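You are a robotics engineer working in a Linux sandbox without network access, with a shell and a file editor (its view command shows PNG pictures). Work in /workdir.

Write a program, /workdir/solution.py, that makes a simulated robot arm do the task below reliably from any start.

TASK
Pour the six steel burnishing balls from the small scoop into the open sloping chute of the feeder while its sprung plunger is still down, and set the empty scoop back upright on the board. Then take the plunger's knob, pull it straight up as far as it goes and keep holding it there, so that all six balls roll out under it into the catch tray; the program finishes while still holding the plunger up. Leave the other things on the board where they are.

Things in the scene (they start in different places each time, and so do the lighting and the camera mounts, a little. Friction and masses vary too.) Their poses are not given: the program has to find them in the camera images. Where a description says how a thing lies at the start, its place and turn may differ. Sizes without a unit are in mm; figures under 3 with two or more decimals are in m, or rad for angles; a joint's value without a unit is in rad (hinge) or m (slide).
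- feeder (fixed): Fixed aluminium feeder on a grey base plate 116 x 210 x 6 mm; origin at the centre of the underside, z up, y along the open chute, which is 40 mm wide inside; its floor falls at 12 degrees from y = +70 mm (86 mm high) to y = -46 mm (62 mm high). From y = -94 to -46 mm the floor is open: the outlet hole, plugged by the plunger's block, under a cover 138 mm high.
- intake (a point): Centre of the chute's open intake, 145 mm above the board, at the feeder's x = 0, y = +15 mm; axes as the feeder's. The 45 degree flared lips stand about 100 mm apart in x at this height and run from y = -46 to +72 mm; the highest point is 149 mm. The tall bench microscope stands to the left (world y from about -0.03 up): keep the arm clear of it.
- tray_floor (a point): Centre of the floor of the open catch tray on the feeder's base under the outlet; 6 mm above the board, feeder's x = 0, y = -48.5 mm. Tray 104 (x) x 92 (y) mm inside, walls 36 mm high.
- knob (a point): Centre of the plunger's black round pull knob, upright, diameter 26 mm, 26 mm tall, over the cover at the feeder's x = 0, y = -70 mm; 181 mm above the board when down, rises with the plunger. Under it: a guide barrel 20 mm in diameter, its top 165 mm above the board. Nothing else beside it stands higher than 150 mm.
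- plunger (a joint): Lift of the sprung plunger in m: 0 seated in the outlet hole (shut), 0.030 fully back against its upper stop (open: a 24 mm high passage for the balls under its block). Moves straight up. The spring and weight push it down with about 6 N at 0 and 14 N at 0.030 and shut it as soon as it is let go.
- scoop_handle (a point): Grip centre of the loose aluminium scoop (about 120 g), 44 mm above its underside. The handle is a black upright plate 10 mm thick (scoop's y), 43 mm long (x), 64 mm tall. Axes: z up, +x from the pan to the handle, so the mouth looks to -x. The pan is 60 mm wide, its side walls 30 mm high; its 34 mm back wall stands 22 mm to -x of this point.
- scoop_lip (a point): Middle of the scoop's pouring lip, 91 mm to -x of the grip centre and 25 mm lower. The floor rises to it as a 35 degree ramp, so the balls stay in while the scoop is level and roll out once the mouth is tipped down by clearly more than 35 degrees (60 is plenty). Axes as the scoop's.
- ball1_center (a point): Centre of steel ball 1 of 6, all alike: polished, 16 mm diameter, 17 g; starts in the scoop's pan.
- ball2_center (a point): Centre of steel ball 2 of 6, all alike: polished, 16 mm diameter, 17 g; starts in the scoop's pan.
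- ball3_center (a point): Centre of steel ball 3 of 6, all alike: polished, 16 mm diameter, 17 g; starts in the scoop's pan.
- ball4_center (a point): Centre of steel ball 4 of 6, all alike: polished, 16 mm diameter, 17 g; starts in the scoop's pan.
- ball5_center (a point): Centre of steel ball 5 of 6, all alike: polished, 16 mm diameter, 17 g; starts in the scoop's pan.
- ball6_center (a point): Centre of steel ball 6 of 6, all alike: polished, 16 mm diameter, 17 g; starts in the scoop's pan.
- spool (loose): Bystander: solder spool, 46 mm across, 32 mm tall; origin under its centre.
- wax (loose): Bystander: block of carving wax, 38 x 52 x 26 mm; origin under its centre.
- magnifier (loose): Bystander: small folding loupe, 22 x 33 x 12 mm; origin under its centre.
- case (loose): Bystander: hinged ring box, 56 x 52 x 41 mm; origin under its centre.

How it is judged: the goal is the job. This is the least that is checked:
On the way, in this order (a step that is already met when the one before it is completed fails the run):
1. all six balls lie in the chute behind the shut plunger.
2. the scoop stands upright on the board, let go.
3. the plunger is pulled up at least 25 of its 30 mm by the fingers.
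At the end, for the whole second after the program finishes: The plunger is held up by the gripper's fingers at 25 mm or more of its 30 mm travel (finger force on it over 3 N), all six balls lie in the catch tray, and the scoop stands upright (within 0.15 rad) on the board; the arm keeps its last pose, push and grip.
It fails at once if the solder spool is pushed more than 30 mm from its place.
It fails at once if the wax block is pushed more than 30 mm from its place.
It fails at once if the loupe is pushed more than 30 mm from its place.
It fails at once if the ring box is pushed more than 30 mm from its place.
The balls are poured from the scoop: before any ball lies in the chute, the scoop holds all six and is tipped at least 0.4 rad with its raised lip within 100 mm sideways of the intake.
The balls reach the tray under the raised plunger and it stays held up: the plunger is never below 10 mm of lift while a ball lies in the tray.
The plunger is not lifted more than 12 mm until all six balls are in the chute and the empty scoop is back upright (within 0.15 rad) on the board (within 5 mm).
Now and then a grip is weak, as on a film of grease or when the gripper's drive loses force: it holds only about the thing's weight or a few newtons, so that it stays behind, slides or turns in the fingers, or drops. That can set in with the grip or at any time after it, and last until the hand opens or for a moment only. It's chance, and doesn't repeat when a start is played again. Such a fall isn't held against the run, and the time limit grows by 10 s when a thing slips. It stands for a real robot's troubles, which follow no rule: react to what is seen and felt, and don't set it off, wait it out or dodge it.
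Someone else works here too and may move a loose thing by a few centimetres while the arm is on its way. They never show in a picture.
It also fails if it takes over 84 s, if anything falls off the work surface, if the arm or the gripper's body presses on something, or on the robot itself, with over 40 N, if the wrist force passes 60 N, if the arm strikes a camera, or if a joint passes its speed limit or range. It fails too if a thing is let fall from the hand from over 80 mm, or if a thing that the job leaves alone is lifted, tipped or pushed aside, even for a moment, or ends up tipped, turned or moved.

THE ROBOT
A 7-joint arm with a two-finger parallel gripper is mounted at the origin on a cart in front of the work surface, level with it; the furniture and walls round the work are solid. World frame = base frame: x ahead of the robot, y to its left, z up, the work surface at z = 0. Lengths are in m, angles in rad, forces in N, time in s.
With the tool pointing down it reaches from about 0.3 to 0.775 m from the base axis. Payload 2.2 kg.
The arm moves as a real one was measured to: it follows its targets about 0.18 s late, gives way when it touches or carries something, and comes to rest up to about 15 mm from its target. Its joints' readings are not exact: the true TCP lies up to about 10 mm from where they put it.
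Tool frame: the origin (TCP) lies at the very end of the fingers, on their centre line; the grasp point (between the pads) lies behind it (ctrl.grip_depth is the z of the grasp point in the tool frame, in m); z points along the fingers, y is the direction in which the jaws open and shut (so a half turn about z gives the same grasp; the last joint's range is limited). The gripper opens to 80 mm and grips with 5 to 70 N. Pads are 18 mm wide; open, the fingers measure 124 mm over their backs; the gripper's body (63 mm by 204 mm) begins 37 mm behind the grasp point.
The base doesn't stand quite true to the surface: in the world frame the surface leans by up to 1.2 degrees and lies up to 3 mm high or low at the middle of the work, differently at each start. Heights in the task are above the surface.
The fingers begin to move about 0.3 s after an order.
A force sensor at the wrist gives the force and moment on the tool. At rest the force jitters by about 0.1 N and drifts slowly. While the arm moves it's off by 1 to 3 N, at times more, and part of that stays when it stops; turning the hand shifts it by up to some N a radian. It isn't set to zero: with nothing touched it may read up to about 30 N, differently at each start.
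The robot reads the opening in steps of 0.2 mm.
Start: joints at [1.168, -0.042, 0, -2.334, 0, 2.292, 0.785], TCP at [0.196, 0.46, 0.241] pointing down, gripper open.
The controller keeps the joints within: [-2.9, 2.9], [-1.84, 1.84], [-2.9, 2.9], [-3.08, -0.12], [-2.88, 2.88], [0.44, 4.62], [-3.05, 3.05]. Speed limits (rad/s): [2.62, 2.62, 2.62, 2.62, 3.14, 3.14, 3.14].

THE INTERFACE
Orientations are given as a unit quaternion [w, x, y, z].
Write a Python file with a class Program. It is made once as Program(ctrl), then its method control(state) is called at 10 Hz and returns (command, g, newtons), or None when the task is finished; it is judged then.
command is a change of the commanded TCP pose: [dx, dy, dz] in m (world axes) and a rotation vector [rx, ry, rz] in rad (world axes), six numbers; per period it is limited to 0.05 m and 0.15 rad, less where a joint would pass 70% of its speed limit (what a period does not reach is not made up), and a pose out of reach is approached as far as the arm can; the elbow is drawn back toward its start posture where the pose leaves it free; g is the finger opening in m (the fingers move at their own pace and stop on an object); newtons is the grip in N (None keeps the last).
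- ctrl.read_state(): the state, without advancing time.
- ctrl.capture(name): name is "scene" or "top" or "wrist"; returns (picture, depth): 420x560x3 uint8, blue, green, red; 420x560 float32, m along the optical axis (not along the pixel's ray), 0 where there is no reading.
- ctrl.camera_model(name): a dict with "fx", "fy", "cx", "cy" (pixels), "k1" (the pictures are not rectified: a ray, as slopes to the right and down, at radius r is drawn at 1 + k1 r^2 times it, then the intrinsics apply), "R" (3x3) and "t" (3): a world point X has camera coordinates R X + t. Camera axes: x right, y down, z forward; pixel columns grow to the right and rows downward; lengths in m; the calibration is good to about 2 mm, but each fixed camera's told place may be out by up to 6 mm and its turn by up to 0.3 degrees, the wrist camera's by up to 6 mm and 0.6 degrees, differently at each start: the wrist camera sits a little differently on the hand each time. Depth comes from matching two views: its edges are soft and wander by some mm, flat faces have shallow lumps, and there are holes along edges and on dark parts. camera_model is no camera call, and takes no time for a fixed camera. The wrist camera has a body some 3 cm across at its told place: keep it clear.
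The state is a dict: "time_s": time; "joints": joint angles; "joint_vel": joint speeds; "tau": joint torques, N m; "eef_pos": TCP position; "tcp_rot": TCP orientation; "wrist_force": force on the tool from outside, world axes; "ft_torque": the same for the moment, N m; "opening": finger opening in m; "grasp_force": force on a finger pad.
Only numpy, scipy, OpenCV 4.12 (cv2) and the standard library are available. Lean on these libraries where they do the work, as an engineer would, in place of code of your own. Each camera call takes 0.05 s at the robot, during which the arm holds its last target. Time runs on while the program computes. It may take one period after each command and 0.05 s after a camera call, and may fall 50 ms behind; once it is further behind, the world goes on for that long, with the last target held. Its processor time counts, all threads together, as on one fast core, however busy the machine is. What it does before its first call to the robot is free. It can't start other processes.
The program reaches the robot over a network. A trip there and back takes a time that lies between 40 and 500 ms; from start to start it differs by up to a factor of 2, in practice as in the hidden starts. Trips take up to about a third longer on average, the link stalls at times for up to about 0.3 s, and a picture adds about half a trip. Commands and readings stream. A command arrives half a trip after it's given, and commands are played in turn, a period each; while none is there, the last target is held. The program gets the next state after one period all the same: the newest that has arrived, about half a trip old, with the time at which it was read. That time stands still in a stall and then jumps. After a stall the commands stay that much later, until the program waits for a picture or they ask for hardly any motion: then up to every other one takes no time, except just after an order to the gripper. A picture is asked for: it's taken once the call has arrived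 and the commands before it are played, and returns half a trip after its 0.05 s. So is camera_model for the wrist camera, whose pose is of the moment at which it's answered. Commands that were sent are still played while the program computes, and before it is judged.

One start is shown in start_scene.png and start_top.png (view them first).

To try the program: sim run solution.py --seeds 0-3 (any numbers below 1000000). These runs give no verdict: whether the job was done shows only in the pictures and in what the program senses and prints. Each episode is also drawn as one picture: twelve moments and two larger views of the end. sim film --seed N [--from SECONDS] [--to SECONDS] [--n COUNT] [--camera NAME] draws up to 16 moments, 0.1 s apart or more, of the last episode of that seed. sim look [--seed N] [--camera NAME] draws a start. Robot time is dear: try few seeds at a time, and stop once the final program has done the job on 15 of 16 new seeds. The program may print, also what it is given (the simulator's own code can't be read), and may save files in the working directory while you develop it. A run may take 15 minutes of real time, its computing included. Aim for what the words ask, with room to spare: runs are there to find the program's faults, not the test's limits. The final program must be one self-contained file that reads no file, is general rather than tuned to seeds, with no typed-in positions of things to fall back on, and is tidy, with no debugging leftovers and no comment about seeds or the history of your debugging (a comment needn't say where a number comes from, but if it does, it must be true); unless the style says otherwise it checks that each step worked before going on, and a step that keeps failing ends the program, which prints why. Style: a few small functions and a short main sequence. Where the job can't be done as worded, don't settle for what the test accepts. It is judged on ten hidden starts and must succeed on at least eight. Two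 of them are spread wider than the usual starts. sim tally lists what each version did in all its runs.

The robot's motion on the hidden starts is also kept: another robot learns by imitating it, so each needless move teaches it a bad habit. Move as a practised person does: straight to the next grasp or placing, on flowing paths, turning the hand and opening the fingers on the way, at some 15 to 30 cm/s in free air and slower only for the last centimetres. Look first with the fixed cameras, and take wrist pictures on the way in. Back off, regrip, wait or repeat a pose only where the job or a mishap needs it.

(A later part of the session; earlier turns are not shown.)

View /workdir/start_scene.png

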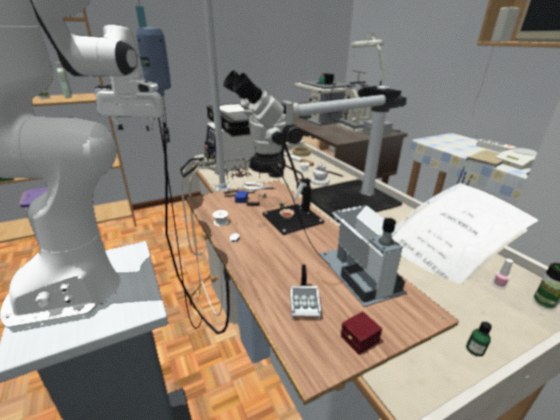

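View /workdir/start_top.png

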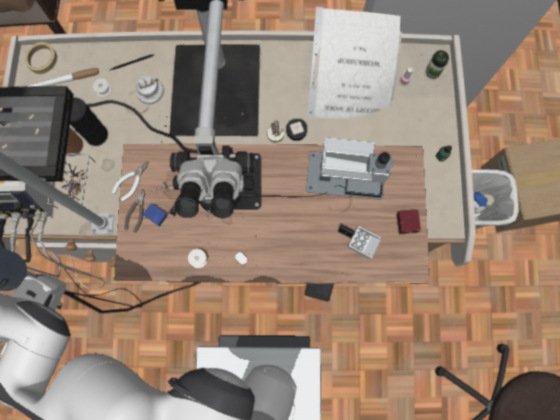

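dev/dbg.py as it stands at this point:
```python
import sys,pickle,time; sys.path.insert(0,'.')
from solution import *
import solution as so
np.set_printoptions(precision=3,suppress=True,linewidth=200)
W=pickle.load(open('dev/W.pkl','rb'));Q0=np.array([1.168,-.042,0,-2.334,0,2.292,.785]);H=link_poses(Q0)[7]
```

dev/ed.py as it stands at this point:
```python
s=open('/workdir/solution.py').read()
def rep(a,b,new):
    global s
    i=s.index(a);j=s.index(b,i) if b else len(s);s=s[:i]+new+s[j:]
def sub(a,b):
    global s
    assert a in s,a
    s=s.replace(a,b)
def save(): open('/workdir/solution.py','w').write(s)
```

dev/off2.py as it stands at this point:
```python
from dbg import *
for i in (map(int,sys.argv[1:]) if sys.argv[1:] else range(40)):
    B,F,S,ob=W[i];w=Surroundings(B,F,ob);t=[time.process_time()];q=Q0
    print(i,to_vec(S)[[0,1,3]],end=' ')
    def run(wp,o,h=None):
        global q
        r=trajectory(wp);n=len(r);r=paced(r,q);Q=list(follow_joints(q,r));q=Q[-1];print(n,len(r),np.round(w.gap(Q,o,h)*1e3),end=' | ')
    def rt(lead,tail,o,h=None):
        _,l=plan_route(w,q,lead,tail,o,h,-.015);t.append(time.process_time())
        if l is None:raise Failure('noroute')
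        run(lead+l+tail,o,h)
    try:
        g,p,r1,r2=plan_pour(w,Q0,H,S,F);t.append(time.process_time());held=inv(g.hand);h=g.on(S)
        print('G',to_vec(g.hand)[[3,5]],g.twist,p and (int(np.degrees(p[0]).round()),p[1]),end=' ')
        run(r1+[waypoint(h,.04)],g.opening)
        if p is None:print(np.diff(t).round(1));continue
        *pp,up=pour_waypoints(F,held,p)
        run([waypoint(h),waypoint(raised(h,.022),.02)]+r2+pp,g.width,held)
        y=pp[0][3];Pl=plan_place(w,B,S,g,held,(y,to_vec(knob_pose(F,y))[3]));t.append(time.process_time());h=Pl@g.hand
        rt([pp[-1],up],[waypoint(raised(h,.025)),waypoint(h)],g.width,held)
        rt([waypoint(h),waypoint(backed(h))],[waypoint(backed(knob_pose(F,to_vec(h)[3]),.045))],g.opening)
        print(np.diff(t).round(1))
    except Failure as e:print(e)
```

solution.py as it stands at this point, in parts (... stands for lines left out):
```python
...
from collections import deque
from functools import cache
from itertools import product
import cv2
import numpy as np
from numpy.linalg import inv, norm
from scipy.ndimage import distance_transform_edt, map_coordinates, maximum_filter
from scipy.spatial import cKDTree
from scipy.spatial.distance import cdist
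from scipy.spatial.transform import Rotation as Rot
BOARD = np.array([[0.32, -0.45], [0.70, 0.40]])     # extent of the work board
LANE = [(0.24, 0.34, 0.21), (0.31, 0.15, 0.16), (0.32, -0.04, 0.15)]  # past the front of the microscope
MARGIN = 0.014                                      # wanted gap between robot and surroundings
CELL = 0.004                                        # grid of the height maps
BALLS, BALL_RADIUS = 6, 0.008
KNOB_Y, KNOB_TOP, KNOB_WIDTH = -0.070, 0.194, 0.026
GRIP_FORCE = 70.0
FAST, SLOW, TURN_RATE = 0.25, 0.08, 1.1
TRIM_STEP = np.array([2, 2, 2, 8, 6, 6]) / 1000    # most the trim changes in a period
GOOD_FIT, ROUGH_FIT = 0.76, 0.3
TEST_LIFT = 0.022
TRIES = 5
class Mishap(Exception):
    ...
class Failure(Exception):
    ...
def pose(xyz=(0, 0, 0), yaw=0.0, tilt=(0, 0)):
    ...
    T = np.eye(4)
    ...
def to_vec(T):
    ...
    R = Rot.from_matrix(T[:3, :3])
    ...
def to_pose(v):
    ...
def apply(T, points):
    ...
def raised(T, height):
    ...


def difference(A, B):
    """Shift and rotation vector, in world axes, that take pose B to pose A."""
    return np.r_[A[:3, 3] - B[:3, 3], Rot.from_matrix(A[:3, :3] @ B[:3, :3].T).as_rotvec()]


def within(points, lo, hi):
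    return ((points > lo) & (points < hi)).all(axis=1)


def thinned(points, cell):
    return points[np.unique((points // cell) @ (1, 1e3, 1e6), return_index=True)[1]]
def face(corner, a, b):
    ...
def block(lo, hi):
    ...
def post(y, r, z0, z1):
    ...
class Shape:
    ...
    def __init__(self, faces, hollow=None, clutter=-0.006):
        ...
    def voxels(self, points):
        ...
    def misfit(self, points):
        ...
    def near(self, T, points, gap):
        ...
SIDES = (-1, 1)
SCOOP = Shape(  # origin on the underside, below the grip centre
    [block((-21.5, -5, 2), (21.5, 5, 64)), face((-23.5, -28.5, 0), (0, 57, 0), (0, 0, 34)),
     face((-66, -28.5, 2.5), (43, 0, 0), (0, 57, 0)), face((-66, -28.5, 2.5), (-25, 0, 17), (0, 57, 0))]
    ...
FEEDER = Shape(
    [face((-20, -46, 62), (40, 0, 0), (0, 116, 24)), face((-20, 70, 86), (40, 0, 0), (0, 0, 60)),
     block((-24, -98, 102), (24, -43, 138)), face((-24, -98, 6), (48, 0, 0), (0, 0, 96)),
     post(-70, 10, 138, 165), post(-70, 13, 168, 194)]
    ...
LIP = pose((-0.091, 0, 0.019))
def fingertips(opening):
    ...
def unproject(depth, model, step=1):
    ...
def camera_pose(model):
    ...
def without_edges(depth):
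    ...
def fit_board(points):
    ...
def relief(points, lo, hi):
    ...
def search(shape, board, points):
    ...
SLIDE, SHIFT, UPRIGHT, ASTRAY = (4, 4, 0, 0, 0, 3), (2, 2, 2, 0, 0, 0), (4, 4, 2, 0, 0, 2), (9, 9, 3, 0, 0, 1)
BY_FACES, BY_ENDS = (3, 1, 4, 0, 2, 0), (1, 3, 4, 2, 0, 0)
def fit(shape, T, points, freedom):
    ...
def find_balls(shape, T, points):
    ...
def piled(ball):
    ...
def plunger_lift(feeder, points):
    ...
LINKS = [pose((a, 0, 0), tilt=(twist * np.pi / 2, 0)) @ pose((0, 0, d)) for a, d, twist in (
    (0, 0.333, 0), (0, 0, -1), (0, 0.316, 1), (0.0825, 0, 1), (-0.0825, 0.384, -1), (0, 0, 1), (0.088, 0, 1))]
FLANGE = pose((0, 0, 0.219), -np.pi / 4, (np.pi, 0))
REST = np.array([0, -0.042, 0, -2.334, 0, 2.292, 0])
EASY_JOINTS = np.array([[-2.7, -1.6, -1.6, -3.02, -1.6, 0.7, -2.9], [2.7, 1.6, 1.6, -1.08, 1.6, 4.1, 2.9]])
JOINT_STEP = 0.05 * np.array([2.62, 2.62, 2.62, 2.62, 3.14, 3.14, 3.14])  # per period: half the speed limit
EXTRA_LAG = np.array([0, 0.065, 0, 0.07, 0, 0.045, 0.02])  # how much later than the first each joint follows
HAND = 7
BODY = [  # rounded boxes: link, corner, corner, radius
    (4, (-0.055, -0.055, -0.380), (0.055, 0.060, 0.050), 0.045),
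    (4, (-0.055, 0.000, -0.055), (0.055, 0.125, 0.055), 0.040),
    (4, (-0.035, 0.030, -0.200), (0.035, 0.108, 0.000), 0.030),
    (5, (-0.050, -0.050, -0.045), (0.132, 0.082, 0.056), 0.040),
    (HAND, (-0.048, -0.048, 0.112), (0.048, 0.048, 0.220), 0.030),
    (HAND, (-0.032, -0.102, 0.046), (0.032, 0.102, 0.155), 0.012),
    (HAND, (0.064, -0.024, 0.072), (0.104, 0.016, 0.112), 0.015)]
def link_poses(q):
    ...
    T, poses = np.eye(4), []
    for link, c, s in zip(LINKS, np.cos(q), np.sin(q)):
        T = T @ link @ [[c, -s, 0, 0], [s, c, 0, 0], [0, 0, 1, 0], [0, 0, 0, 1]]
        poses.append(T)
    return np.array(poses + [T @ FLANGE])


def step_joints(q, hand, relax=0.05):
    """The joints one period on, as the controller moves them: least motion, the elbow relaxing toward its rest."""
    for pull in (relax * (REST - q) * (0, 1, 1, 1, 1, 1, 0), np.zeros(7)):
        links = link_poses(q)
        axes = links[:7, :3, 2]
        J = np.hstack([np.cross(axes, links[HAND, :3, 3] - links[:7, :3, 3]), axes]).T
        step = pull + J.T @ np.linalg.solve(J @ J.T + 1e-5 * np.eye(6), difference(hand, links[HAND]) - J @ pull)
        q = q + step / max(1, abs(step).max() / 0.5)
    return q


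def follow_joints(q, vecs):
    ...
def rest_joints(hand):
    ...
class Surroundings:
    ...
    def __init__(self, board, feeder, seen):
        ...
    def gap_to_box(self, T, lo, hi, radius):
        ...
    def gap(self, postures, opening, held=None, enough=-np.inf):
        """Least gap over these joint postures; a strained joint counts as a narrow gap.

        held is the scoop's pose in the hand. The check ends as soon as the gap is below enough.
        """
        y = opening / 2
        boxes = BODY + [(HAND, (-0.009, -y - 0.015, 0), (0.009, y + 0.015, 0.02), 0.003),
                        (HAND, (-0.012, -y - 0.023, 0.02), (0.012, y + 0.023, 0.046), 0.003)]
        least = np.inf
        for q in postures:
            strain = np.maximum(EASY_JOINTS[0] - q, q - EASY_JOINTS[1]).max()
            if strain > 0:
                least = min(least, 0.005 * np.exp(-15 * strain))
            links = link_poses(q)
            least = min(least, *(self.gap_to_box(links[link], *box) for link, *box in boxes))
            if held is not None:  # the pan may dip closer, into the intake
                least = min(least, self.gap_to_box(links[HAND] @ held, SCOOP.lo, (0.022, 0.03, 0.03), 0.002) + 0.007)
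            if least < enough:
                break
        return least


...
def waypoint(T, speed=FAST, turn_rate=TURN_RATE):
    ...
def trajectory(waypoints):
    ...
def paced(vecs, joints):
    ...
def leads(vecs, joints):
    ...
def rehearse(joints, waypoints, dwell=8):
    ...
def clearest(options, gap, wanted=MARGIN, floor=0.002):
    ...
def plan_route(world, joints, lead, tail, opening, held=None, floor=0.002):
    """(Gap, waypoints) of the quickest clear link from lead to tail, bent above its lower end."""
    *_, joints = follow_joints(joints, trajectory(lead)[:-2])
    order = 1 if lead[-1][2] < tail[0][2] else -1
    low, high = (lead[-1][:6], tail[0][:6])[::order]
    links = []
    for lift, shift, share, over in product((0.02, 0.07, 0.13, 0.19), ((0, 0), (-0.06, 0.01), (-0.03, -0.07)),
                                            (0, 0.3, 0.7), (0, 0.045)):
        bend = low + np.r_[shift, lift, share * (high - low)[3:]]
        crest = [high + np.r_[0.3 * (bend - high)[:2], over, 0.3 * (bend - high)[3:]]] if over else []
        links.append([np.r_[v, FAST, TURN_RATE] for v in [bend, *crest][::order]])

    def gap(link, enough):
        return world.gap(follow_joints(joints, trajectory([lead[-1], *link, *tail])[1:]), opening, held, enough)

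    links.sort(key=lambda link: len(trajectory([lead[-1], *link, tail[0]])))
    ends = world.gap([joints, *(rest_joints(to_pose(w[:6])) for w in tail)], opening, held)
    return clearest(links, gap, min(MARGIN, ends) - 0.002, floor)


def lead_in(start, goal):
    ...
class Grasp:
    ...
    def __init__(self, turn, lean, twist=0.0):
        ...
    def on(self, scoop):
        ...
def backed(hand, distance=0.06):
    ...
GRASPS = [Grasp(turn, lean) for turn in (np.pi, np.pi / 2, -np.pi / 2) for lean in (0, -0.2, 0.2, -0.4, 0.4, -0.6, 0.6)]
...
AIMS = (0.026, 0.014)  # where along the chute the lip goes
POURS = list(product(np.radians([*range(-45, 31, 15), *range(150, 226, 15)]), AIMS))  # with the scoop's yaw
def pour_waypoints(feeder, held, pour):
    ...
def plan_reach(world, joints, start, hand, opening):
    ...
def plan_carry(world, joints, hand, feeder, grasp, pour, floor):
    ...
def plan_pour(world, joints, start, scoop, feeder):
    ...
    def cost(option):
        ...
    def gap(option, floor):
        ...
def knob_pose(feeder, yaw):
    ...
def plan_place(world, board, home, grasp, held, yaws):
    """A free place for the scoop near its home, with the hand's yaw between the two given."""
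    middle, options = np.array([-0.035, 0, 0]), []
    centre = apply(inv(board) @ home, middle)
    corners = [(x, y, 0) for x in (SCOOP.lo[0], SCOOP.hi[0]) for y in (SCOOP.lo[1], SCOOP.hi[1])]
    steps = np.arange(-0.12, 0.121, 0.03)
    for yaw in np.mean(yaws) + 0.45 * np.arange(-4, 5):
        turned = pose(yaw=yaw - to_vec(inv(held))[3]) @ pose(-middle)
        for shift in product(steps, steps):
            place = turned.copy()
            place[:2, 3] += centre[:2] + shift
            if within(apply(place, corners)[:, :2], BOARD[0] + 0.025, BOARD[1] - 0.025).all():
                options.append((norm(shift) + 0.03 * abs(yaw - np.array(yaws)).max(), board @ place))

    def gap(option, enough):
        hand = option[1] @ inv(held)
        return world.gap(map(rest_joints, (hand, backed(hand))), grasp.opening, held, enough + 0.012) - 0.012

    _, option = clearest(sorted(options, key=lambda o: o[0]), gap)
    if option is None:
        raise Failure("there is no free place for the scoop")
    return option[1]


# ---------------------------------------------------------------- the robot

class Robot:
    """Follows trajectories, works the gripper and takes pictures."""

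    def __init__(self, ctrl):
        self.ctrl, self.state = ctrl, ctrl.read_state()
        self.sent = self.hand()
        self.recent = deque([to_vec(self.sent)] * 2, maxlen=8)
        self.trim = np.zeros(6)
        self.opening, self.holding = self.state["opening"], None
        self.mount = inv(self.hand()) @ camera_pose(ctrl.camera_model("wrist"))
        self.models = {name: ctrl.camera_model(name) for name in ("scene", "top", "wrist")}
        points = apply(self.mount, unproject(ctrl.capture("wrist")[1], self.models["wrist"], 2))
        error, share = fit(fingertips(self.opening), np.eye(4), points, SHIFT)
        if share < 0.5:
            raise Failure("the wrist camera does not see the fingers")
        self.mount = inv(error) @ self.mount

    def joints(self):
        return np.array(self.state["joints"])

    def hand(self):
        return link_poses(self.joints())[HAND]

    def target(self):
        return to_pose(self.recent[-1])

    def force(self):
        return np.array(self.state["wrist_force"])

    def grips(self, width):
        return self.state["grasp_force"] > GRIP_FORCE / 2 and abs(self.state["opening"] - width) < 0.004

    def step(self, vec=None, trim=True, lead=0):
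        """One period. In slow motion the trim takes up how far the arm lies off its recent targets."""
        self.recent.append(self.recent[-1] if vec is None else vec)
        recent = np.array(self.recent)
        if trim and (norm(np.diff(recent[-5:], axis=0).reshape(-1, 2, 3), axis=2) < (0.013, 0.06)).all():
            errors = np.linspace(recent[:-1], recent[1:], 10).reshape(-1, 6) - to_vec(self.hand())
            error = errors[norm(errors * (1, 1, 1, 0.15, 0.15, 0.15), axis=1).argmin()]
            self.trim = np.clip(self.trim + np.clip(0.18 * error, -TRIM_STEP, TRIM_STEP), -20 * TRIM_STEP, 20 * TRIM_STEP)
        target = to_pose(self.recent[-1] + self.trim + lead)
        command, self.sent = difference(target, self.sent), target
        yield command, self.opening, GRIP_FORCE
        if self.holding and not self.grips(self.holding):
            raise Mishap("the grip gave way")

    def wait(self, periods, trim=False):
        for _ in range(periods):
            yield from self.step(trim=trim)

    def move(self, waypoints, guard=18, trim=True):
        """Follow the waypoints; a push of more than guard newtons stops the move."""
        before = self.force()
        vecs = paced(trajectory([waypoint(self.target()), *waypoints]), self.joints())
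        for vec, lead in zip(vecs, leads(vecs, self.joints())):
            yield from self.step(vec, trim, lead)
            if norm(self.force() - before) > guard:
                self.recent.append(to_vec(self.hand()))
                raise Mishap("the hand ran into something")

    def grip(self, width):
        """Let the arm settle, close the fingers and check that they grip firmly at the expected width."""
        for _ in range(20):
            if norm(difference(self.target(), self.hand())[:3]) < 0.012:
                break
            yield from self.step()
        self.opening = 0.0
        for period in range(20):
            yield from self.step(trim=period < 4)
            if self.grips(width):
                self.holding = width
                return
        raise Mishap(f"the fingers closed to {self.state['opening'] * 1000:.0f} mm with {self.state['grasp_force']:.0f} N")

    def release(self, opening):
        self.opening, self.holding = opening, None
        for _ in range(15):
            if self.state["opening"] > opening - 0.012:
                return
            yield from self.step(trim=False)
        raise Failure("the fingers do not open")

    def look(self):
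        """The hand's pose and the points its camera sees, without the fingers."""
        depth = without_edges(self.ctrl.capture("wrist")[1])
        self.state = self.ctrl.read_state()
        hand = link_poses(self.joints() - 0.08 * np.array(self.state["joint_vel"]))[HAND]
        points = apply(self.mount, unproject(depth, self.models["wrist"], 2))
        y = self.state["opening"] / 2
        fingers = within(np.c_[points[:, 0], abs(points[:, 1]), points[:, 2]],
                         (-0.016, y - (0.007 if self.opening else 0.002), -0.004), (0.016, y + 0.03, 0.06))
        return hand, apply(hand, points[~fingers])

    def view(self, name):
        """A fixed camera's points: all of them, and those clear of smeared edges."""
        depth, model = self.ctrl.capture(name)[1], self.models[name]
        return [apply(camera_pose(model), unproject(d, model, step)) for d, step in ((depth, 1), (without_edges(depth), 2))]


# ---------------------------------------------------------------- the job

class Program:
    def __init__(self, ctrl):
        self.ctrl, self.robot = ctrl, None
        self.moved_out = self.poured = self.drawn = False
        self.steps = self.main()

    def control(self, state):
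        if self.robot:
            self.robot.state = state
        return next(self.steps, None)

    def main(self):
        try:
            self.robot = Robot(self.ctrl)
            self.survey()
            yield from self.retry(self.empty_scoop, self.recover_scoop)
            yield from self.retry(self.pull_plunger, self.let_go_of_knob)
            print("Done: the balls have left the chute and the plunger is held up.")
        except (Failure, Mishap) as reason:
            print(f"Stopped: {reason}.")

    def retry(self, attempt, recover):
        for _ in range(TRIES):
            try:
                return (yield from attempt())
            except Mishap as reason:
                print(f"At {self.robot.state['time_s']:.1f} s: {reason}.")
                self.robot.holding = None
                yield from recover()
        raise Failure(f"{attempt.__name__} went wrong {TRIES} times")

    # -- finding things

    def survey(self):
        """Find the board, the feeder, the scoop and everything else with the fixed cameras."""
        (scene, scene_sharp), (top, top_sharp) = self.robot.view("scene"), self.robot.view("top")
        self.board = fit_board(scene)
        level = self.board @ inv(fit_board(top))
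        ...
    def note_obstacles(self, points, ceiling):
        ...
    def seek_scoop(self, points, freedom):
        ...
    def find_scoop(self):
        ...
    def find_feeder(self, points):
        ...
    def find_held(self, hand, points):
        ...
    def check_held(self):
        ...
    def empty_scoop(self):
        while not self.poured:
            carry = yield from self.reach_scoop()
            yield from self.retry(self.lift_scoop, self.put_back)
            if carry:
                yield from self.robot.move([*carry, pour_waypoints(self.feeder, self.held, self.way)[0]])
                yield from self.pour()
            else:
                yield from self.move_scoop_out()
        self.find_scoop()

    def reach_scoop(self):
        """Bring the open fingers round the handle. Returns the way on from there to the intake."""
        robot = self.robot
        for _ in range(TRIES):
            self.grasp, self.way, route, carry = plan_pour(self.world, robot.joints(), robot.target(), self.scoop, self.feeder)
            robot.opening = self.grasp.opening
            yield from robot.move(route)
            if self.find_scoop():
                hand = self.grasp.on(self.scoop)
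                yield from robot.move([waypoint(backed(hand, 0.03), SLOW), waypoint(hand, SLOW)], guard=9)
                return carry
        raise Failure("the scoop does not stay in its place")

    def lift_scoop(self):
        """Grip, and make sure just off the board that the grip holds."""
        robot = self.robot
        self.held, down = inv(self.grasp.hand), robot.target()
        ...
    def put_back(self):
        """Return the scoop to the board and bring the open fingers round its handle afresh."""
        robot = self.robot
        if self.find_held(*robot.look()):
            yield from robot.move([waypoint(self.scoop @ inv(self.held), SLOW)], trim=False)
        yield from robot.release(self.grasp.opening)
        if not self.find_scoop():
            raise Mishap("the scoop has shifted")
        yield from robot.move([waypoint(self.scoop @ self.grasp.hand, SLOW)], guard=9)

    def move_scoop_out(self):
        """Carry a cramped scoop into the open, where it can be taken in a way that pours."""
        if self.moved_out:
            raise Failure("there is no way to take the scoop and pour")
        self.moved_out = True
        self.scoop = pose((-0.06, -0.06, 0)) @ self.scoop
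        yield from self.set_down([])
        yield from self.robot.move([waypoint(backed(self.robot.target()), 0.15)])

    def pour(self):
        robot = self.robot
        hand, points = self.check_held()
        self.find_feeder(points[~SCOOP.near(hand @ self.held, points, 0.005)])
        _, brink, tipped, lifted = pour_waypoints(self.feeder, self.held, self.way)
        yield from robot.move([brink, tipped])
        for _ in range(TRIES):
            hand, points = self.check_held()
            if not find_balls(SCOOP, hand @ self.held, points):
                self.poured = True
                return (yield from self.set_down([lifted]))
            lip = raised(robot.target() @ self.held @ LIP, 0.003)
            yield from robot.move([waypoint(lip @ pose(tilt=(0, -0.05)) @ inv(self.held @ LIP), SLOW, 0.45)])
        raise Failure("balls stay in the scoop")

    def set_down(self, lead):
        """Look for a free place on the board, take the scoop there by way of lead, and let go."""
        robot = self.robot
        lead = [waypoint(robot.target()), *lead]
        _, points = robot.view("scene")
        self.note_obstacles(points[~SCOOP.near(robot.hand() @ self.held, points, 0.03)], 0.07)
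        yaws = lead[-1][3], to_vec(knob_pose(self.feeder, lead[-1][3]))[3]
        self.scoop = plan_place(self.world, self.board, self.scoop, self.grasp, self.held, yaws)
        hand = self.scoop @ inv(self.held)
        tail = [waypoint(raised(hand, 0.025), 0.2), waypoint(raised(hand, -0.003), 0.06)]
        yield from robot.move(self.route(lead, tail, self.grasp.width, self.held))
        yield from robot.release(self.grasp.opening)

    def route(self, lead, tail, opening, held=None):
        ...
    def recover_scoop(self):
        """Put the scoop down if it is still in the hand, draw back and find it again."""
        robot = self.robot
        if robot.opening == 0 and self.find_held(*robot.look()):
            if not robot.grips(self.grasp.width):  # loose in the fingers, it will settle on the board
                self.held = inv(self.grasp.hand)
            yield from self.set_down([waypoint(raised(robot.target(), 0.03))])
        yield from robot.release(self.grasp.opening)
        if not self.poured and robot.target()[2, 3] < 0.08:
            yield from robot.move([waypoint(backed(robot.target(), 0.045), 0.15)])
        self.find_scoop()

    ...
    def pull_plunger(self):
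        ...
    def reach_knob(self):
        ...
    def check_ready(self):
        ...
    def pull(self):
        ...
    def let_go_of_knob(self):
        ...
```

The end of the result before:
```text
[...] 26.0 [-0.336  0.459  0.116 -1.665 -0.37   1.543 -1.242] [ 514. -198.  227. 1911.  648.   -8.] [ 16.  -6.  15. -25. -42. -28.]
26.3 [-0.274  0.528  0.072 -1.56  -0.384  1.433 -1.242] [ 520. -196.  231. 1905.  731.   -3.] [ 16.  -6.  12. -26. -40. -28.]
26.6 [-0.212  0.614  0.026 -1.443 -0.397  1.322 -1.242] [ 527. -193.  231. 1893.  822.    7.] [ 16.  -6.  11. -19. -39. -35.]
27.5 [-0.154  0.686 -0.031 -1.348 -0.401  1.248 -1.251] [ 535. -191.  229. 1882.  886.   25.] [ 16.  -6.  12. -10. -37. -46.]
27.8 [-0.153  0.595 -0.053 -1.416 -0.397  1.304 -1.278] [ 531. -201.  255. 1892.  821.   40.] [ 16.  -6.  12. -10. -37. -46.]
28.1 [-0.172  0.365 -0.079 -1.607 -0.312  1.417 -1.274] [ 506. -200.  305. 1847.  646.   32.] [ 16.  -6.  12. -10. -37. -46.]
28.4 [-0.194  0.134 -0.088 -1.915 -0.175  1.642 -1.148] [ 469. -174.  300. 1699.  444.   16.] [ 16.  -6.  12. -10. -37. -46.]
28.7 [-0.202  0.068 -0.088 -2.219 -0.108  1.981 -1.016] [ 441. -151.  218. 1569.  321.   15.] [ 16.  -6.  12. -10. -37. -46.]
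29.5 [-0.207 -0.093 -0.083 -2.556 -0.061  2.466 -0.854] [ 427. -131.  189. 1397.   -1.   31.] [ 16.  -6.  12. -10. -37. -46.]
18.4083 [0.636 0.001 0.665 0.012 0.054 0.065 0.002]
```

```bash
cd /workdir && python3 - <<'E'
import sys;sys.path.insert(0,'dev')
from dbg import *
log,pics,R,models,mount=pickle.load(open('dev/r3399.pkl','rb'))
for st,ref,trim,op in log:
  if 14<st['time_s']<20:print(round(st['time_s'],1),st['joints'],(ref*1e3).round(),((to_vec(link_poses(st['joints'])[7])-ref)*1e3).round(),(trim*1e3).round())
E
```

```text
14.5 [-0.403  0.465  0.038 -2.702 -0.441  3.77  -2.384] [ 454.  -99.   75. 3207.   -7.  607.] [ 13.  15. -11.  27.  -4.   6.] [ 6. -5. -1. 41. 24. 28.]
14.6 [-0.403  0.465  0.039 -2.702 -0.441  3.77  -2.384] [ 447. -116.   80. 3178.   -7.  606.] [ 21.  32. -16.  56.  -4.   8.] [ 6. -5. -1. 41. 24. 28.]
14.7 [-0.408  0.463  0.041 -2.703 -0.441  3.769 -2.384] [ 436. -136.   84. 3130.   -7.  603.] [ 31.  51. -20. 100.  -4.  10.] [ 6. -5. -1. 41. 24. 28.]
14.8 [-0.422  0.457  0.043 -2.708 -0.441  3.766 -2.384] [ 422. -152.   85. 3061.   -8.  600.] [ 42.  61. -20. 157.  -3.  13.] [ 6. -5. -1. 41. 24. 28.]
14.8 [-0.425  0.455  0.043 -2.709 -0.441  3.766 -2.384] [ 408. -162.   83. 2980.   -8.  596.] [ 56.  70. -17. 235.  -3.  17.] [ 6. -5. -1. 41. 24. 28.]
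15.0 [-0.5    0.42   0.044 -2.735 -0.444  3.754 -2.385] [ 396. -168.   78. 2909.   -9.  592.] [ 55.  45.  -5. 240.   3.  16.] [ 6. -5. -1. 41. 24. 28.]
15.1 [-0.537  0.403  0.044 -2.752 -0.449  3.751 -2.386] [ 389. -171.   73. 2868.   -9.  590.] [ 52.  34.   4. 250.   5.  16.] [ 6. -5. -1. 41. 24. 28.]
15.2 [-0.561  0.39   0.039 -2.775 -0.443  3.751 -2.386] [ 387. -172.   67. 2854.   -9.  589.] [ 43.  25.  10. 228.   2.   6.] [ 6. -5. -1. 41. 24. 28.]
15.3 [-0.566  0.384  0.028 -2.804 -0.394  3.763 -2.386] [ 387. -172.   61. 2854.   -9.  589.] [ 29.  15.  13. 162.  -3.  -7.] [ 6. -5. -1. 41. 24. 28.]
15.4 [-0.565  0.384  0.025 -2.831 -0.329  3.783 -2.389] [ 387. -172.   55. 2854.   -9.  589.] [ 17.   8.  15.  97.  -6. -13.] [ 6. -5.  1. 39. 26. 31.]
15.5 [-0.556  0.386  0.021 -2.852 -0.269  3.805 -2.392] [ 387. -172.   52. 2854.   -9.  589.] [  7.   3.  16.  44.  -5. -16.] [ 5. -5.  2. 36. 27. 34.]
15.6 [-0.546  0.397  0.02  -2.859 -0.23   3.824 -2.394] [ 387. -172.   50. 2854.   -9.  589.] [  3.   1.  15.  15.  -5. -16.] [ 5. -5.  2. 33. 27. 37.]
15.7 [-0.541  0.412  0.02  -2.859 -0.214  3.839 -2.395] [ 387. -172.   50. 2854.   -9.  589.] [  1.   1.  12.   5.  -6. -16.] [ 5. -5.  2. 32. 28. 40.]
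15.8 [-0.538  0.427  0.02  -2.859 -0.205  3.855 -2.397] [ 387. -172.   50. 2854.   -9.  589.] [ -0.   2.   8.  -1.  -7. -16.] [ 5. -5.  2. 32. 28. 40.]
15.9 [-0.536  0.444  0.02  -2.859 -0.195  3.874 -2.401] [ 387. -172.   50. 2854.   -9.  589.] [ -2.   2.   5.  -6.  -7. -13.] [ 5. -5.  2. 32. 28. 40.]
16.0 [-0.536  0.453  0.02  -2.859 -0.189  3.886 -2.404] [ 387. -172.   50. 2854.   -9.  589.] [ -3.   2.   3.  -9.  -6. -10.] [ 5. -5.  2. 32. 28. 40.]
16.1 [-0.536  0.458  0.02  -2.859 -0.185  3.894 -2.406] [ 387. -172.   50. 2854.   -9.  589.] [ -4.   1.   3. -11.  -5.  -7.] [ 5. -5.  2. 32. 28. 40.]
16.2 [-0.536  0.46   0.02  -2.859 -0.183  3.897 -2.408] [ 387. -172.   50. 2854.   -9.  589.] [ -4.   1.   3. -12.  -4.  -6.] [ 5. -5.  2. 32. 28. 40.]
16.3 [-0.536  0.46   0.02  -2.859 -0.182  3.898 -2.408] [ 387. -172.   50. 2854.   -9.  589.] [ -4.   1.   3. -12.  -3.  -5.] [ 5. -5.  2. 32. 28. 40.]
16.4 [-0.536  0.46   0.02  -2.859 -0.182  3.903 -2.409] [ 387. -172.   50. 2854.   -9.  589.] [ -3.   0.   4. -12.  -3.  -0.] [ 5. -5.  2. 32. 28. 40.]
16.5 [-0.536  0.46   0.02  -2.859 -0.181  3.906 -2.409] [ 385. -171.   52. 2854.   -9.  589.] [ -1.  -0.   2. -12.  -2.   3.] [ 5. -5.  2. 35. 29. 39.]
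16.6 [-0.536  0.46   0.02  -2.859 -0.181  3.906 -2.409] [ 381. -170.   59. 2854.   -9.  589.] [  3.  -2.  -4. -12.  -2.   3.] [ 5. -5.  2. 37. 29. 39.]
16.7 [-0.536  0.46   0.02  -2.859 -0.18   3.906 -2.41 ] [ 375. -168.   69. 2854.   -9.  589.] [  9.  -4. -14. -12.  -1.   3.] [ 5. -5.  2. 39. 29. 38.]
16.8 [-0.536  0.46   0.02  -2.859 -0.18   3.907 -2.411] [ 367. -166.   81. 2854.   -9.  589.] [ 17.  -6. -27. -12.  -1.   4.] [ 5. -5.  2. 39. 29. 38.]
16.9 [-0.536  0.459  0.02  -2.859 -0.18   3.907 -2.412] [ 360. -164.   91. 2854.   -9.  589.] [ 24.  -8. -36. -11.  -0.   5.] [ 5. -5.  2. 39. 29. 38.]
17.0 [-0.536  0.451  0.02  -2.864 -0.18   3.907 -2.413] [ 356. -163.   97. 2854.   -9.  589.] [ 27.  -9. -40. -10.   1.   8.] [ 5. -5.  2. 39. 29. 38.]
17.1 [-0.536  0.428  0.02  -2.881 -0.18   3.907 -2.413] [ 355. -163.  100. 2854.   -9.  589.] [ 27.  -8. -36.  -9.   3.  14.] [ 5. -5.  2. 39. 29. 38.]
17.2 [-0.538  0.381  0.02  -2.913 -0.18   3.9   -2.413] [ 355. -163.  102. 2855.   -9.  567.] [ 22.  -7. -28.  -9.   7.  43.] [ 4. -5.  1. 41. 28. 34.]
17.4 [-0.551  0.275  0.02  -2.975 -0.189  3.858 -2.413] [ 355. -163.  106. 2855.   -9.  523.] [  9.  -5. -11.  -9.  17.  89.] [ 3. -4.  1. 42. 25. 30.]
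17.5 [-0.555  0.252  0.02  -2.987 -0.194  3.844 -2.413] [ 357. -163.  110. 2855.   -9.  457.] [  5.  -4. -12.  -8.  18. 151.] [ 3. -4.  1. 42. 25. 30.]
17.6 [-0.559  0.227  0.02  -2.988 -0.199  3.797 -2.413] [ 359. -164.  113. 2855.   -9.  406.] [  2.  -4. -14.  -4.  22. 179.] [ 3. -4.  1. 42. 25. 30.]
17.7 [-0.562  0.192  0.02  -2.988 -0.21   3.73  -2.411] [ 360. -164.  114. 2855.   -9.  372.] [ -1.  -4. -14.   4.  27. 179.] [ 3. -4.  1. 42. 25. 30.]
17.8 [-0.569  0.127  0.02  -2.978 -0.243  3.596 -2.381] [ 361. -165.  114. 2856.   -9.  339.] [ -3.  -4. -11.   6.  28. 151.] [ 3. -4.  1. 42. 25. 30.]
17.9 [-0.578  0.074  0.02  -2.957 -0.298  3.478 -2.325] [ 363. -166.  115. 2856.   -9.  305.] [ -1.  -6.  -5.   1.  28. 139.] [ 3. -3.  1. 42. 20. 30.]
18.0 [-0.589  0.042  0.021 -2.939 -0.365  3.4   -2.269] [ 365. -166.  114. 2856.   -9.  271.] [ -1.  -5.  -1.   4.  31. 140.] [ 2. -1.  1. 41. 15. 27.]
18.1 [-0.673  0.023  0.083 -2.921 -0.526  3.328 -2.151] [ 367. -167.  114. 2856.   -9.  238.] [ -5.   2.  -1.  25.  33. 133.] [ 1. -1.  1. 37.  9. 26.]
18.2 [-0.799  0.023  0.194 -2.913 -0.618  3.296 -2.08 ] [ 369. -168.  114. 2856.   -9.  204.] [-11.   6.  -4.  30.  34. 140.] [ 2. -2.  2. 31.  3. 28.]
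18.3 [-0.974  0.023  0.362 -2.909 -0.639  3.272 -2.061] [ 371. -168.  112. 2856.   -9.  175.] [-16.   6.  -5.  24.  36. 151.] [ 3. -2.  3. 27. -3. 32.]
18.4 [-1.113  0.023  0.504 -2.906 -0.634  3.255 -2.061] [ 373. -169.  111. 2857.   -9.  146.] [-18.   6.  -4.  20.  38. 170.] [ 4. -2.  4. 23. -9. 35.]
18.5 [-1.304  0.023  0.71  -2.902 -0.593  3.227 -2.076] [ 375. -170.  110. 2857.   -9.  117.] [-20.   6.  -4.   6.  40. 181.] [  6.  -3.   6.  22. -15.  39.]
18.6 [-1.46   0.023  0.885 -2.895 -0.539  3.196 -2.107] [ 377. -171.  108. 2857.   -9.   85.] [-21.   6.  -3.  -1.  45. 194.] [  7.  -3.   7.  22. -21.  42.]
18.7 [-1.583  0.024  1.024 -2.884 -0.49   3.16  -2.137] [ 379. -171.  106. 2857.   -9.   53.] [-22.   4.  -1.  -5.  51. 207.] [  9.  -3.   9.  22. -27.  45.]
18.8 [-1.683  0.03   1.138 -2.865 -0.444  3.112 -2.169] [ 381. -172.  103. 2857.   -9.   26.] [-21.   2.   3.  -8.  55. 208.] [ 10.  -2.  11.  24. -33.  45.]
18.9 [-1.722  0.041  1.186 -2.841 -0.419  3.065 -2.189] [ 382. -172.   98. 2857.   -9.    9.] [-19.  -0.   8.  -9.  55. 201.] [ 11.  -1.  12.  25. -39.  44.]
19.0 [-1.725  0.053  1.194 -2.818 -0.407  3.024 -2.2  ] [ 382. -173.   94. 2857.   -9.    6.] [-16.  -2.  13.  -9.  53. 185.] [ 12.  -0.  13.  26. -45.  41.]
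19.1 [-1.708  0.075  1.18  -2.788 -0.403  2.972 -2.206] [ 382. -172.   92. 2857.   -9.    6.] [-11.  -4.  15.  -8.  46. 159.] [ 12.   1.  14.  28. -51.  38.]
19.2 [-1.666  0.096  1.142 -2.767 -0.403  2.941 -2.206] [ 382. -172.   91. 2857.   -9.    6.] [ -7.  -3.  15.  -8.  36. 142.] [ 12.   2.  15.  29. -57.  32.]
19.3 [-1.616  0.114  1.095 -2.755 -0.403  2.926 -2.206] [ 382. -172.   91. 2857.   -9.    6.] [ -5.  -1.  13.  -7.  24. 129.] [ 12.   2.  16.  31. -62.  26.]
19.4 [-1.574  0.128  1.055 -2.751 -0.403  2.921 -2.208] [ 382. -173.   89. 2855.   -9.    6.] [ -5.   2.  11.  -2.  14. 121.] [ 12.   2.  17.  31. -61.  20.]
19.8 [-1.517  0.136  1.014 -2.747 -0.33   2.904 -2.268] [ 381. -173.   85. 2851.   -9.    6.] [-4.  7. 11.  7. -7. 98.] [ 13.   0.  19.  30. -60.  14.]
19.9 [-1.513  0.136  1.011 -2.746 -0.326  2.903 -2.271] [ 380. -173.   79. 2846.   -9.    5.] [-3.  8. 17. 14. -8. 97.] [ 14.  -1.  19.  30. -59.   8.]
20.0 [-1.5    0.136  0.999 -2.744 -0.316  2.901 -2.277] [ 379. -173.   71. 2840.   -9.    5.] [-2.  7. 24. 16. -9. 95.] [ 15.  -2.  19.  30. -57.   2.]
```

```bash
cd /workdir && python3 - <<'E'
import sys,glob;sys.path.insert(0,'dev')
from dbg import *
def sm(q):
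    l=link_poses(q);a=l[:7,:3,2];return np.linalg.svd(np.hstack([np.cross(a,l[7,:3,3]-l[:7,:3,3]),a]),compute_uv=False)[-1]
for f in glob.glob('dev/r[0-9]*.pkl'):
  log=pickle.load(open(f,'rb'))[0];s=np.array([sm(l[0]['joints']) for l in log]);k=s.argmin();print(f,s.min().round(3),round(log[k][0]['time_s'],1),log[k][0]['joints'],np.abs([l[2] for l in log]).max(0)*1e3)
for q in ([-0.958,0.364,0.722,-2.122,1.33,3.2,0.711],[-0.177,1.107,-0.174,-0.606,-0.181,1.013,0.317],[-0.2,.8,-0.09,-1.08,-0.168,1.342,0.384]):print(sm(np.array(q)))
E
```

```text
dev/r5228.pkl 0.038 12.5 [-0.148  1.073 -0.26  -0.724 -0.358  1.067 -1.514] [ 6.212  6.947  7.31  24.932 30.808 33.289]
dev/r2688.pkl 0.056 4.2 [ 0.6   -0.007 -1.051 -2.615  0.023  2.611 -1.98 ] [ 7.081  5.636  9.655 32.118 34.423 20.989]
dev/r9465.pkl 0.071 13.0 [-0.088  0.95  -0.348 -0.961 -0.477  1.331 -0.165] [ 5.004  8.496  5.464 30.694 21.44  18.642]
dev/r1969.pkl 0.074 31.2 [-0.021  0.951 -0.284 -0.978 -0.54   1.32  -0.157] [ 6.318  7.048 11.117 32.294 20.013 31.175]
dev/r4238.pkl 0.041 5.2 [ 0.208  0.053 -0.538 -2.788  0.313  3.011  0.386] [ 6.306  5.352  7.069 33.219 14.871 23.579]
dev/r312.pkl 0.138 5.7 [ 0.096 -0.074 -0.363 -2.695  0.324  2.595  1.948] [ 7.123  5.129 15.071 31.738 27.418 23.715]
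dev/r6334.pkl 0.068 4.8 [ 0.419 -0.034 -0.909 -2.675 -0.049  2.668 -1.065] [ 5.995  5.956  7.468 29.463 24.666 28.282]
dev/r1899.pkl 0.043 9.0 [ 0.818 -0.051 -1.209 -2.642  0.043  2.496 -2.342] [ 7.198  5.764  4.48  31.337 11.2   28.483]
dev/r2263.pkl 0.071 4.4 [ 0.54  -0.06  -0.907 -2.671 -0.046  2.645 -1.244] [ 6.458  4.375 13.541 23.04  19.515 20.874]
dev/r3399.pkl 0.003 10.2 [ 0.481  0.011 -0.869 -2.896 -0.758  3.316 -1.784] [20.805  6.696 19.049 45.65  61.701 73.646]
dev/r1902.pkl 0.057 5.0 [ 0.765 -0.003 -1.09  -2.594  0.049  2.519 -2.265] [ 6.925  5.479 14.171 26.757 30.429 20.078]
dev/r3232.pkl 0.057 5.0 [ 0.568 -0.054 -1.029 -2.646  0.261  2.594 -1.129] [ 5.585  5.925 11.159 19.169 21.695 20.214]
dev/r10655.pkl 0.072 4.3 [ 0.522 -0.001 -0.886 -2.636  0.041  2.645 -1.273] [ 7.119  6.095 12.433 21.832 16.381 19.918]
dev/r4521.pkl 0.124 16.9 [-0.03   0.728 -0.311 -1.348 -0.628  1.651 -1.616] [ 7.72   7.277 10.484 24.218 23.843 32.672]
dev/r4284.pkl 0.084 4.6 [ 0.491  0.014 -0.834 -2.603  0.032  2.616 -1.121] [ 7.208  4.581 15.164 29.398 19.355 15.007]
dev/r145.pkl 0.08 4.5 [ 0.351 -0.029 -0.846 -2.648 -0.044  2.639 -0.76 ] [ 6.541  5.352  6.894 30.178 24.414 26.497]
dev/r4616.pkl 0.059 4.6 [ 0.3   -0.024 -0.713 -2.698  0.263  2.855  0.079] [ 5.371  6.445  4.757 26.873 19.368 23.191]
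0.04612052807986297
0.020027040925031304
0.08531251151245119
```

```bash
cd /workdir && export OMP_NUM_THREADS=1 OPENBLAS_NUM_THREADS=1 && cat > dev/e19.py <<'E'
from ed import *
sub('''def step_joints(''','''def jacobian(links):
    axes = links[:HAND, :3, 2]
    return np.hstack([np.cross(axes, links[HAND, :3, 3] - links[:HAND, :3, 3]), axes]).T


def step_joints(''')
sub('''        axes = links[:7, :3, 2]
        J = np.hstack([np.cross(axes, links[HAND, :3, 3] - links[:7, :3, 3]), axes]).T
''','''        J = jacobian(links)
''')
sub("a strained joint counts as a narrow gap.","a strained or nearly singular one counts as a narrow gap.")
rep("        least = np.inf\n        for q in postures","            if least < enough",'''        least, last = np.inf, None
        for q in postures:
            links = link_poses(q)
            strain = max(*(EASY_JOINTS[0] - q), *(q - EASY_JOINTS[1]), 0.3 - 10 * norm(jacobian(links), -2))
            if strain > 0:
                least = min(least, 0.005 * np.exp(-15 * strain))
            least = min(least, *(self.gap_to_box(links[link], *box) for link, *box in boxes))
            if held is not None:  # the pan may come close while it moves slowly, as in the intake
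                scoop = links[HAND] @ held
                lip = (scoop @ LIP)[:3, 3]
                step, last = 0 if last is None else min(norm(lip - last), 0.025), lip
                least = min(least, self.gap_to_box(scoop, SCOOP.lo, (0.022, 0.03, 0.03), 0.002) + 0.009 - 0.5 * step)
''')
sub('''        return world.gap(map(rest_joints, (hand, backed(hand))), grasp.opening, held, enough + 0.012) - 0.012''',
'''        return min(world.gap([rest_joints(T)], grasp.opening, held) for T in (hand, backed(hand))) - 0.014''')
sub("    def gap(option, enough):\n        hand = option[1]","    def gap(option, _):\n        hand = option[1]")
sub("    ends = world.gap([joints, *(rest_joints(to_pose(w[:6])) for w in tail)], opening, held)","    ends = min(world.gap([q], opening, held) for q in (joints, *(rest_joints(to_pose(w[:6])) for w in tail)))")
sub("GRIP_FORCE / 2","0.75 * GRIP_FORCE")
rep("        target = to_pose(self.recent[-1] + self.trim + lead)","        yield command",'''        command = difference(to_pose(self.recent[-1] + self.trim + lead), self.sent)
        command /= max(1, norm(command[:3]) / 0.04, norm(command[3:]) / 0.14)
        self.sent = moved(self.sent, command)
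''')
sub('''def within(''','''def moved(T, change):
    """The pose after a change given as by difference()."""
    result = pose(T[:3, 3] + change[:3])
    result[:3, :3] = Rot.from_rotvec(change[3:]).as_matrix() @ T[:3, :3]
    return result


def within(''')
sub('''                self.recent.append(to_vec(self.hand()))
''','''                self.recent.append(self.recent[0])
                yield from self.wait(5)
''')
sub("a push of more than guard newtons stops the move.","at a push of more than guard newtons, back off and give up.")
sub('''    def wait(self, periods, trim=False):
        for _ in range(periods):
            yield from self.step(trim=trim)''','''    def wait(self, periods):
        for _ in range(periods):
            yield from self.step(trim=False)''')
rep("    def retry(","    # -- finding",'''    def retry(self, attempt, recover):
        for again in range(TRIES):
            try:
                if again:
                    yield from recover()
                return (yield from attempt())
            except Mishap as reason:
                print(f"At {self.robot.state['time_s']:.1f} s: {reason}.")
                self.robot.holding = None
        raise Failure(f"{attempt.__name__.replace('_', ' ')} went wrong {TRIES} times")

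''')
sub("except (Failure, Mishap) as reason:","except Failure as reason:")
sub("            carry = yield from self.reach_scoop()\n","            yield from self.reach_scoop()\n")
sub('''            if carry:
                yield from self.robot.move([*carry, pour''','''            if self.carry:
                yield from self.robot.move([*self.carry, pour''')
sub('"""Bring the open fingers round the handle. Returns the way on from there to the intake."""','"""Choose a grasp and a pour, and bring the open fingers round the handle."""')
sub("            self.grasp, self.way, route, carry = plan_pour(self.world, robot.joints(), robot.target(), self.scoop, self.feeder)",
"            self.grasp, self.way, route, self.carry = plan_pour(\n                self.world, robot.joints(), robot.target(), self.scoop, self.feeder)")
sub("                return carry\n","                return\n")
sub('''        if not self.find_scoop():
            raise Mishap("the scoop has shifted")
        yield from robot.move([waypoint(self.scoop @ self.grasp.hand, SLOW)], guard=9)
''','''        if self.find_scoop():
            yield from robot.move([waypoint(self.scoop @ self.grasp.hand, SLOW)], guard=9)
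        else:
            yield from self.draw_back()
            yield from self.reach_scoop()

    def draw_back(self):
        if self.robot.target()[2, 3] < 0.08:
            yield from self.robot.move([waypoint(backed(self.robot.target(), 0.05), 0.15)])
''')
sub("        yield from self.robot.move([waypoint(backed(self.robot.target()), 0.15)])\n","        yield from self.draw_back()\n")
sub('''        yield from robot.move([brink, tipped])
''','''        robot.holding = None  # over the intake it is safer to pour on with a weak grip than to carry the balls back
        yield from robot.move([brink, tipped])
''')
sub('''        lead = [waypoint(robot.target()), *lead]
        _, points = robot.view("scene")
        self.note_obstacles(points[~SCOOP.near(robot.hand() @ self.held, points, 0.03)], 0.07)
''','''        lead = [waypoint(robot.target()), *lead]
        _, points = robot.view("scene")
        self.note_obstacles(points[~SCOOP.near(robot.hand() @ self.held, points, 0.03)], 0.07)
        if robot.grips(self.grasp.width):
            robot.holding = self.grasp.width
        else:  # loose in the fingers, it will settle on the board
            self.held = inv(self.grasp.hand)
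''')
sub('''            if not robot.grips(self.grasp.width):  # loose in the fingers, it will settle on the board
                self.held = inv(self.grasp.hand)
''','')
sub('''        if not self.poured and robot.target()[2, 3] < 0.08:
            yield from robot.move([waypoint(backed(robot.target(), 0.045), 0.15)])
        self.find_scoop()
''','''        if not self.poured:
            yield from self.draw_back()
            self.find_scoop()
''')
save()
E
(cd dev; python3 e19.py); python3 dev/off2.py > dev/o6.txt; cat dev/o6.txt
```

```text
0 [ 0.369 -0.229  2.052] G [-1.571  0.   ] 0.0 (195, 0.026) 48 48 35.0 | 47 47 17.0 | 20 21 21.0 | 18 18 23.0 | [0.3 0.1 0.  0.1]
1 [ 0.358 -0.244  2.716] G [-1.571  0.   ] 0.0 (210, 0.026) 48 48 23.0 | 47 47 18.0 | 21 22 18.0 | 19 19 23.0 | [0.6 0.1 0.  0. ]
2 [ 0.503 -0.125  0.703] G [1.571 0.2  ] 0.0 (0, 0.026) 60 60 8.0 | 50 50 11.0 | 22 22 15.0 | 18 18 13.0 | [1.2 0.2 0.1 0.1]
3 [ 0.482 -0.24  -0.745] G [3.142 0.   ] 0.0 (-30, 0.026) 50 51 18.0 | 49 49 15.0 | 22 22 20.0 | 19 19 23.0 | [0.4 0.1 0.1 0.1]
4 [ 0.436 -0.172 -1.571] G [3.142 0.   ] 0.0 (-30, 0.026) 47 47 25.0 | 50 50 18.0 | 23 23 20.0 | 16 16 12.0 | [0.4 0.2 0.1 0.1]
5 [ 0.406 -0.199 -1.736] G [-1.571 -0.2  ] 0.0 (195, 0.026) 48 51 9.0 | 46 46 9.0 | 27 27 12.0 | 20 21 15.0 | [4.3 0.4 0.2 0.1]
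6 [ 0.426 -0.334 -1.754] G [3.142 0.   ] 0.0 (225, 0.026) 52 52 18.0 | 45 45 12.0 | 21 22 19.0 | 18 18 23.0 | [0.3 0.1 0.  0.1]
7 [ 0.449 -0.205  0.237] G [1.571 0.   ] 0.0 (-15, 0.026) 48 48 20.0 | 50 50 17.0 | 23 23 19.0 | 17 17 14.0 | [1.2 0.2 0.1 0. ]
8 [ 0.429 -0.258  0.855] G [1.571 0.   ] 0.0 (30, 0.026) 50 51 29.0 | 51 51 17.0 | 25 26 14.0 | 17 17 23.0 | [0.6 0.1 0.1 0.1]
9 [ 0.385 -0.25  -1.83 ] G [3.142 0.   ] 0.0 (225, 0.026) 49 49 22.0 | 46 46 16.0 | 21 23 19.0 | 17 17 16.0 | [0.3 0.1 0.1 0.1]
10 [ 0.406 -0.154  2.772] G [ 3.142 -0.2  ] 0.0 (195, 0.026) 45 45 33.0 | 46 46 18.0 | 20 22 14.0 | 19 19 23.0 | [1.2 0.1 0.1 0.1]
11 [ 0.401 -0.282 -2.068] G [3.142 0.   ] 0.0 (195, 0.026) 50 50 34.0 | 46 46 16.0 | 22 22 17.0 | 17 17 14.0 | [0.4 0.1 0.1 0.1]
12 [ 0.476 -0.301 -0.317] G [ 1.571 -0.4  ] 0.0 (15, 0.026) 53 55 15.0 | 53 53 12.0 | 26 26 16.0 | 15 15 16.0 | [1.  0.1 0.1 0.1]
13 [ 0.498 -0.063  0.858] G [3.142 0.6  ] 0.0 None 57 57 13.0 | [0.4]
14 [ 0.497 -0.224  1.321] G [1.571 0.   ] 0.0 (30, 0.026) 50 52 28.0 | 48 48 16.0 | 22 22 14.0 | 20 20 14.0 | [0.6 0.2 0.  0.1]
15 [ 0.39  -0.194  2.807] G [-1.571  0.   ] 0.0 (210, 0.026) 47 47 24.0 | 47 47 18.0 | 21 22 18.0 | 18 18 16.0 | [0.6 0.1 0.1 0. ]
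16 [ 0.428 -0.18  -1.425] G [3.142 0.   ] 0.0 (-30, 0.026) 47 47 14.0 | 50 50 17.0 | 23 23 20.0 | 17 17 12.0 | [0.4 0.1 0.1 0.1]
17 [ 0.442 -0.129  2.358] G [-1.571  0.   ] 0.0 (225, 0.026) 46 46 14.0 | 49 49 16.0 | 23 24 19.0 | 19 19 17.0 | [1.2 0.1 0.1 0. ]
18 [ 0.518 -0.33   1.455] G [-1.571 -0.4  ] 0.0 (150, 0.026) 53 54 14.0 | 50 50 16.0 | 24 24 15.0 | 15 15 15.0 | [3.1 0.2 0.2 0.1]
19 [ 0.443 -0.084 -1.456] G [1.571 0.   ] 0.0 (210, 0.026) 47 47 11.0 | 48 48 12.0 | 24 24 16.0 | 19 19 23.0 | [4.  0.5 0.3 0.1]
20 [ 0.468 -0.179  1.507] G [1.571 0.   ] 0.0 (195, 0.026) 57 57 25.0 | 73 73 14.0 | 21 22 21.0 | 22 22 23.0 | [10.3  0.3  0.1  0.1]
21 [ 0.472 -0.157  3.194] G [-1.571  0.   ] 0.0 (225, 0.026) 51 51 12.0 | 48 48 17.0 | 22 22 19.0 | 18 18 16.0 | [3.4 0.2 0.1 0.1]
22 [ 0.42  -0.197  0.625] G [-1.571  0.   ] 0.0 (30, 0.026) 47 47 27.0 | 50 50 15.0 | 25 25 18.0 | 18 18 23.0 | [0.7 0.2 0.1 0.1]
23 [ 0.449 -0.12   0.951] G [-1.571 -0.4  ] 0.0 (180, 0.026) 48 53 21.0 | 55 77 17.0 | 20 22 19.0 | 17 17 23.0 | [2.7 0.1 0.1 0.2]
24 [ 0.458 -0.191  0.066] G [ 3.142 -0.2  ] 0.0 (-30, 0.026) 58 58 10.0 | 49 49 11.0 | 26 26 20.0 | 17 17 15.0 | [3.2 0.3 0.1 0.1]
25 [ 0.449 -0.199  0.224] G [1.571 0.4  ] 0.0 (0, 0.014) 48 48 18.0 | 50 50 11.0 | 23 23 17.0 | 18 19 18.0 | [3.4 0.3 0.1 0.1]
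26 [ 0.456 -0.282 -0.731] G [ 1.571 -0.4  ] 0.0 (15, 0.026) 51 54 22.0 | 51 51 16.0 | 26 26 17.0 | 15 15 13.0 | [4.9 0.2 0.1 0.1]
27 [ 0.515 -0.079  2.579] G [-1.571 -0.6  ] 0.0 (30, 0.014) 48 57 19.0 | 56 59 17.0 | 25 32 21.0 | 20 32 15.0 | [5.1 0.3 0.2 0.1]
28 [ 0.414 -0.26  -1.877] G [ 3.142 -0.2  ] 0.0 (195, 0.026) 50 51 26.0 | 46 47 18.0 | 22 24 20.0 | 18 18 23.0 | [2.1 0.2 0.1 0.1]
29 [ 0.38  -0.218  1.326] G [-1.571  0.   ] 0.0 (30, 0.026) 47 47 30.0 | 50 50 18.0 | 25 25 18.0 | 18 18 23.0 | [2.  0.2 0.1 0.2]
30 [ 0.46  -0.169  0.917] G [-1.571 -0.4  ] 0.0 (150, 0.026) 48 49 21.0 | 53 62 17.0 | 21 22 18.0 | 18 18 23.0 | [5.4 0.1 0.1 0.1]
31 [ 0.474 -0.303 -0.951] G [-1.571  0.2  ] 0.0 (-45, 0.026) 60 60 16.0 | 50 50 12.0 | 34 38 13.0 | 19 19 23.0 | [0.8 0.3 0.1 0.1]
32 [ 0.424 -0.19   2.519] G [-1.571  0.   ] 0.0 (225, 0.026) 47 47 27.0 | 48 48 16.0 | 21 22 19.0 | 17 17 13.0 | [0.7 0.1 0.  0. ]
33 [ 0.498 -0.398 -1.52 ] G [1.571 0.   ] 0.0 (180, 0.026) 56 56 38.0 | 51 52 17.0 | 26 26 13.0 | 19 19 13.0 | [0.5 0.1 0.1 0.1]
34 [ 0.367 -0.334 -2.752] G [3.142 0.   ] 0.0 (180, 0.026) 52 52 26.0 | 47 47 18.0 | 21 22 18.0 | 17 17 14.0 | [0.4 0.1 0.1 0. ]
35 [ 0.386 -0.248  3.228] G [-1.571  0.   ] 0.0 (180, 0.026) 49 49 32.0 | 45 45 14.0 | 20 22 19.0 | 17 17 23.0 | [0.4 0.1 0.1 0.1]
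36 [ 0.392 -0.19   1.689] G [-1.571  0.   ] 0.0 (15, 0.026) 47 47 37.0 | 49 49 17.0 | 24 24 17.0 | 20 20 23.0 | [0.4 0.1 0.1 0.1]
37 [ 0.364 -0.243 -2.764] G [ 3.142 -0.2  ] 0.0 (195, 0.026) 48 49 32.0 | 46 47 18.0 | 22 23 17.0 | 18 18 23.0 | [1.4 0.2 0.1 0.1]
38 [ 0.43  -0.308 -0.727] G [-1.571  0.   ] 0.0 (-15, 0.026) 58 58 30.0 | 51 51 18.0 | 40 48 15.0 | 17 17 23.0 | [1.7 0.4 0.2 0.2]
39 [ 0.374 -0.208  3.124] G [-1.571  0.   ] 0.0 (210, 0.026) 47 47 30.0 | 46 46 18.0 | 21 23 20.0 | 17 17 12.0 | [0.9 0.2 0.1 0.1]
```

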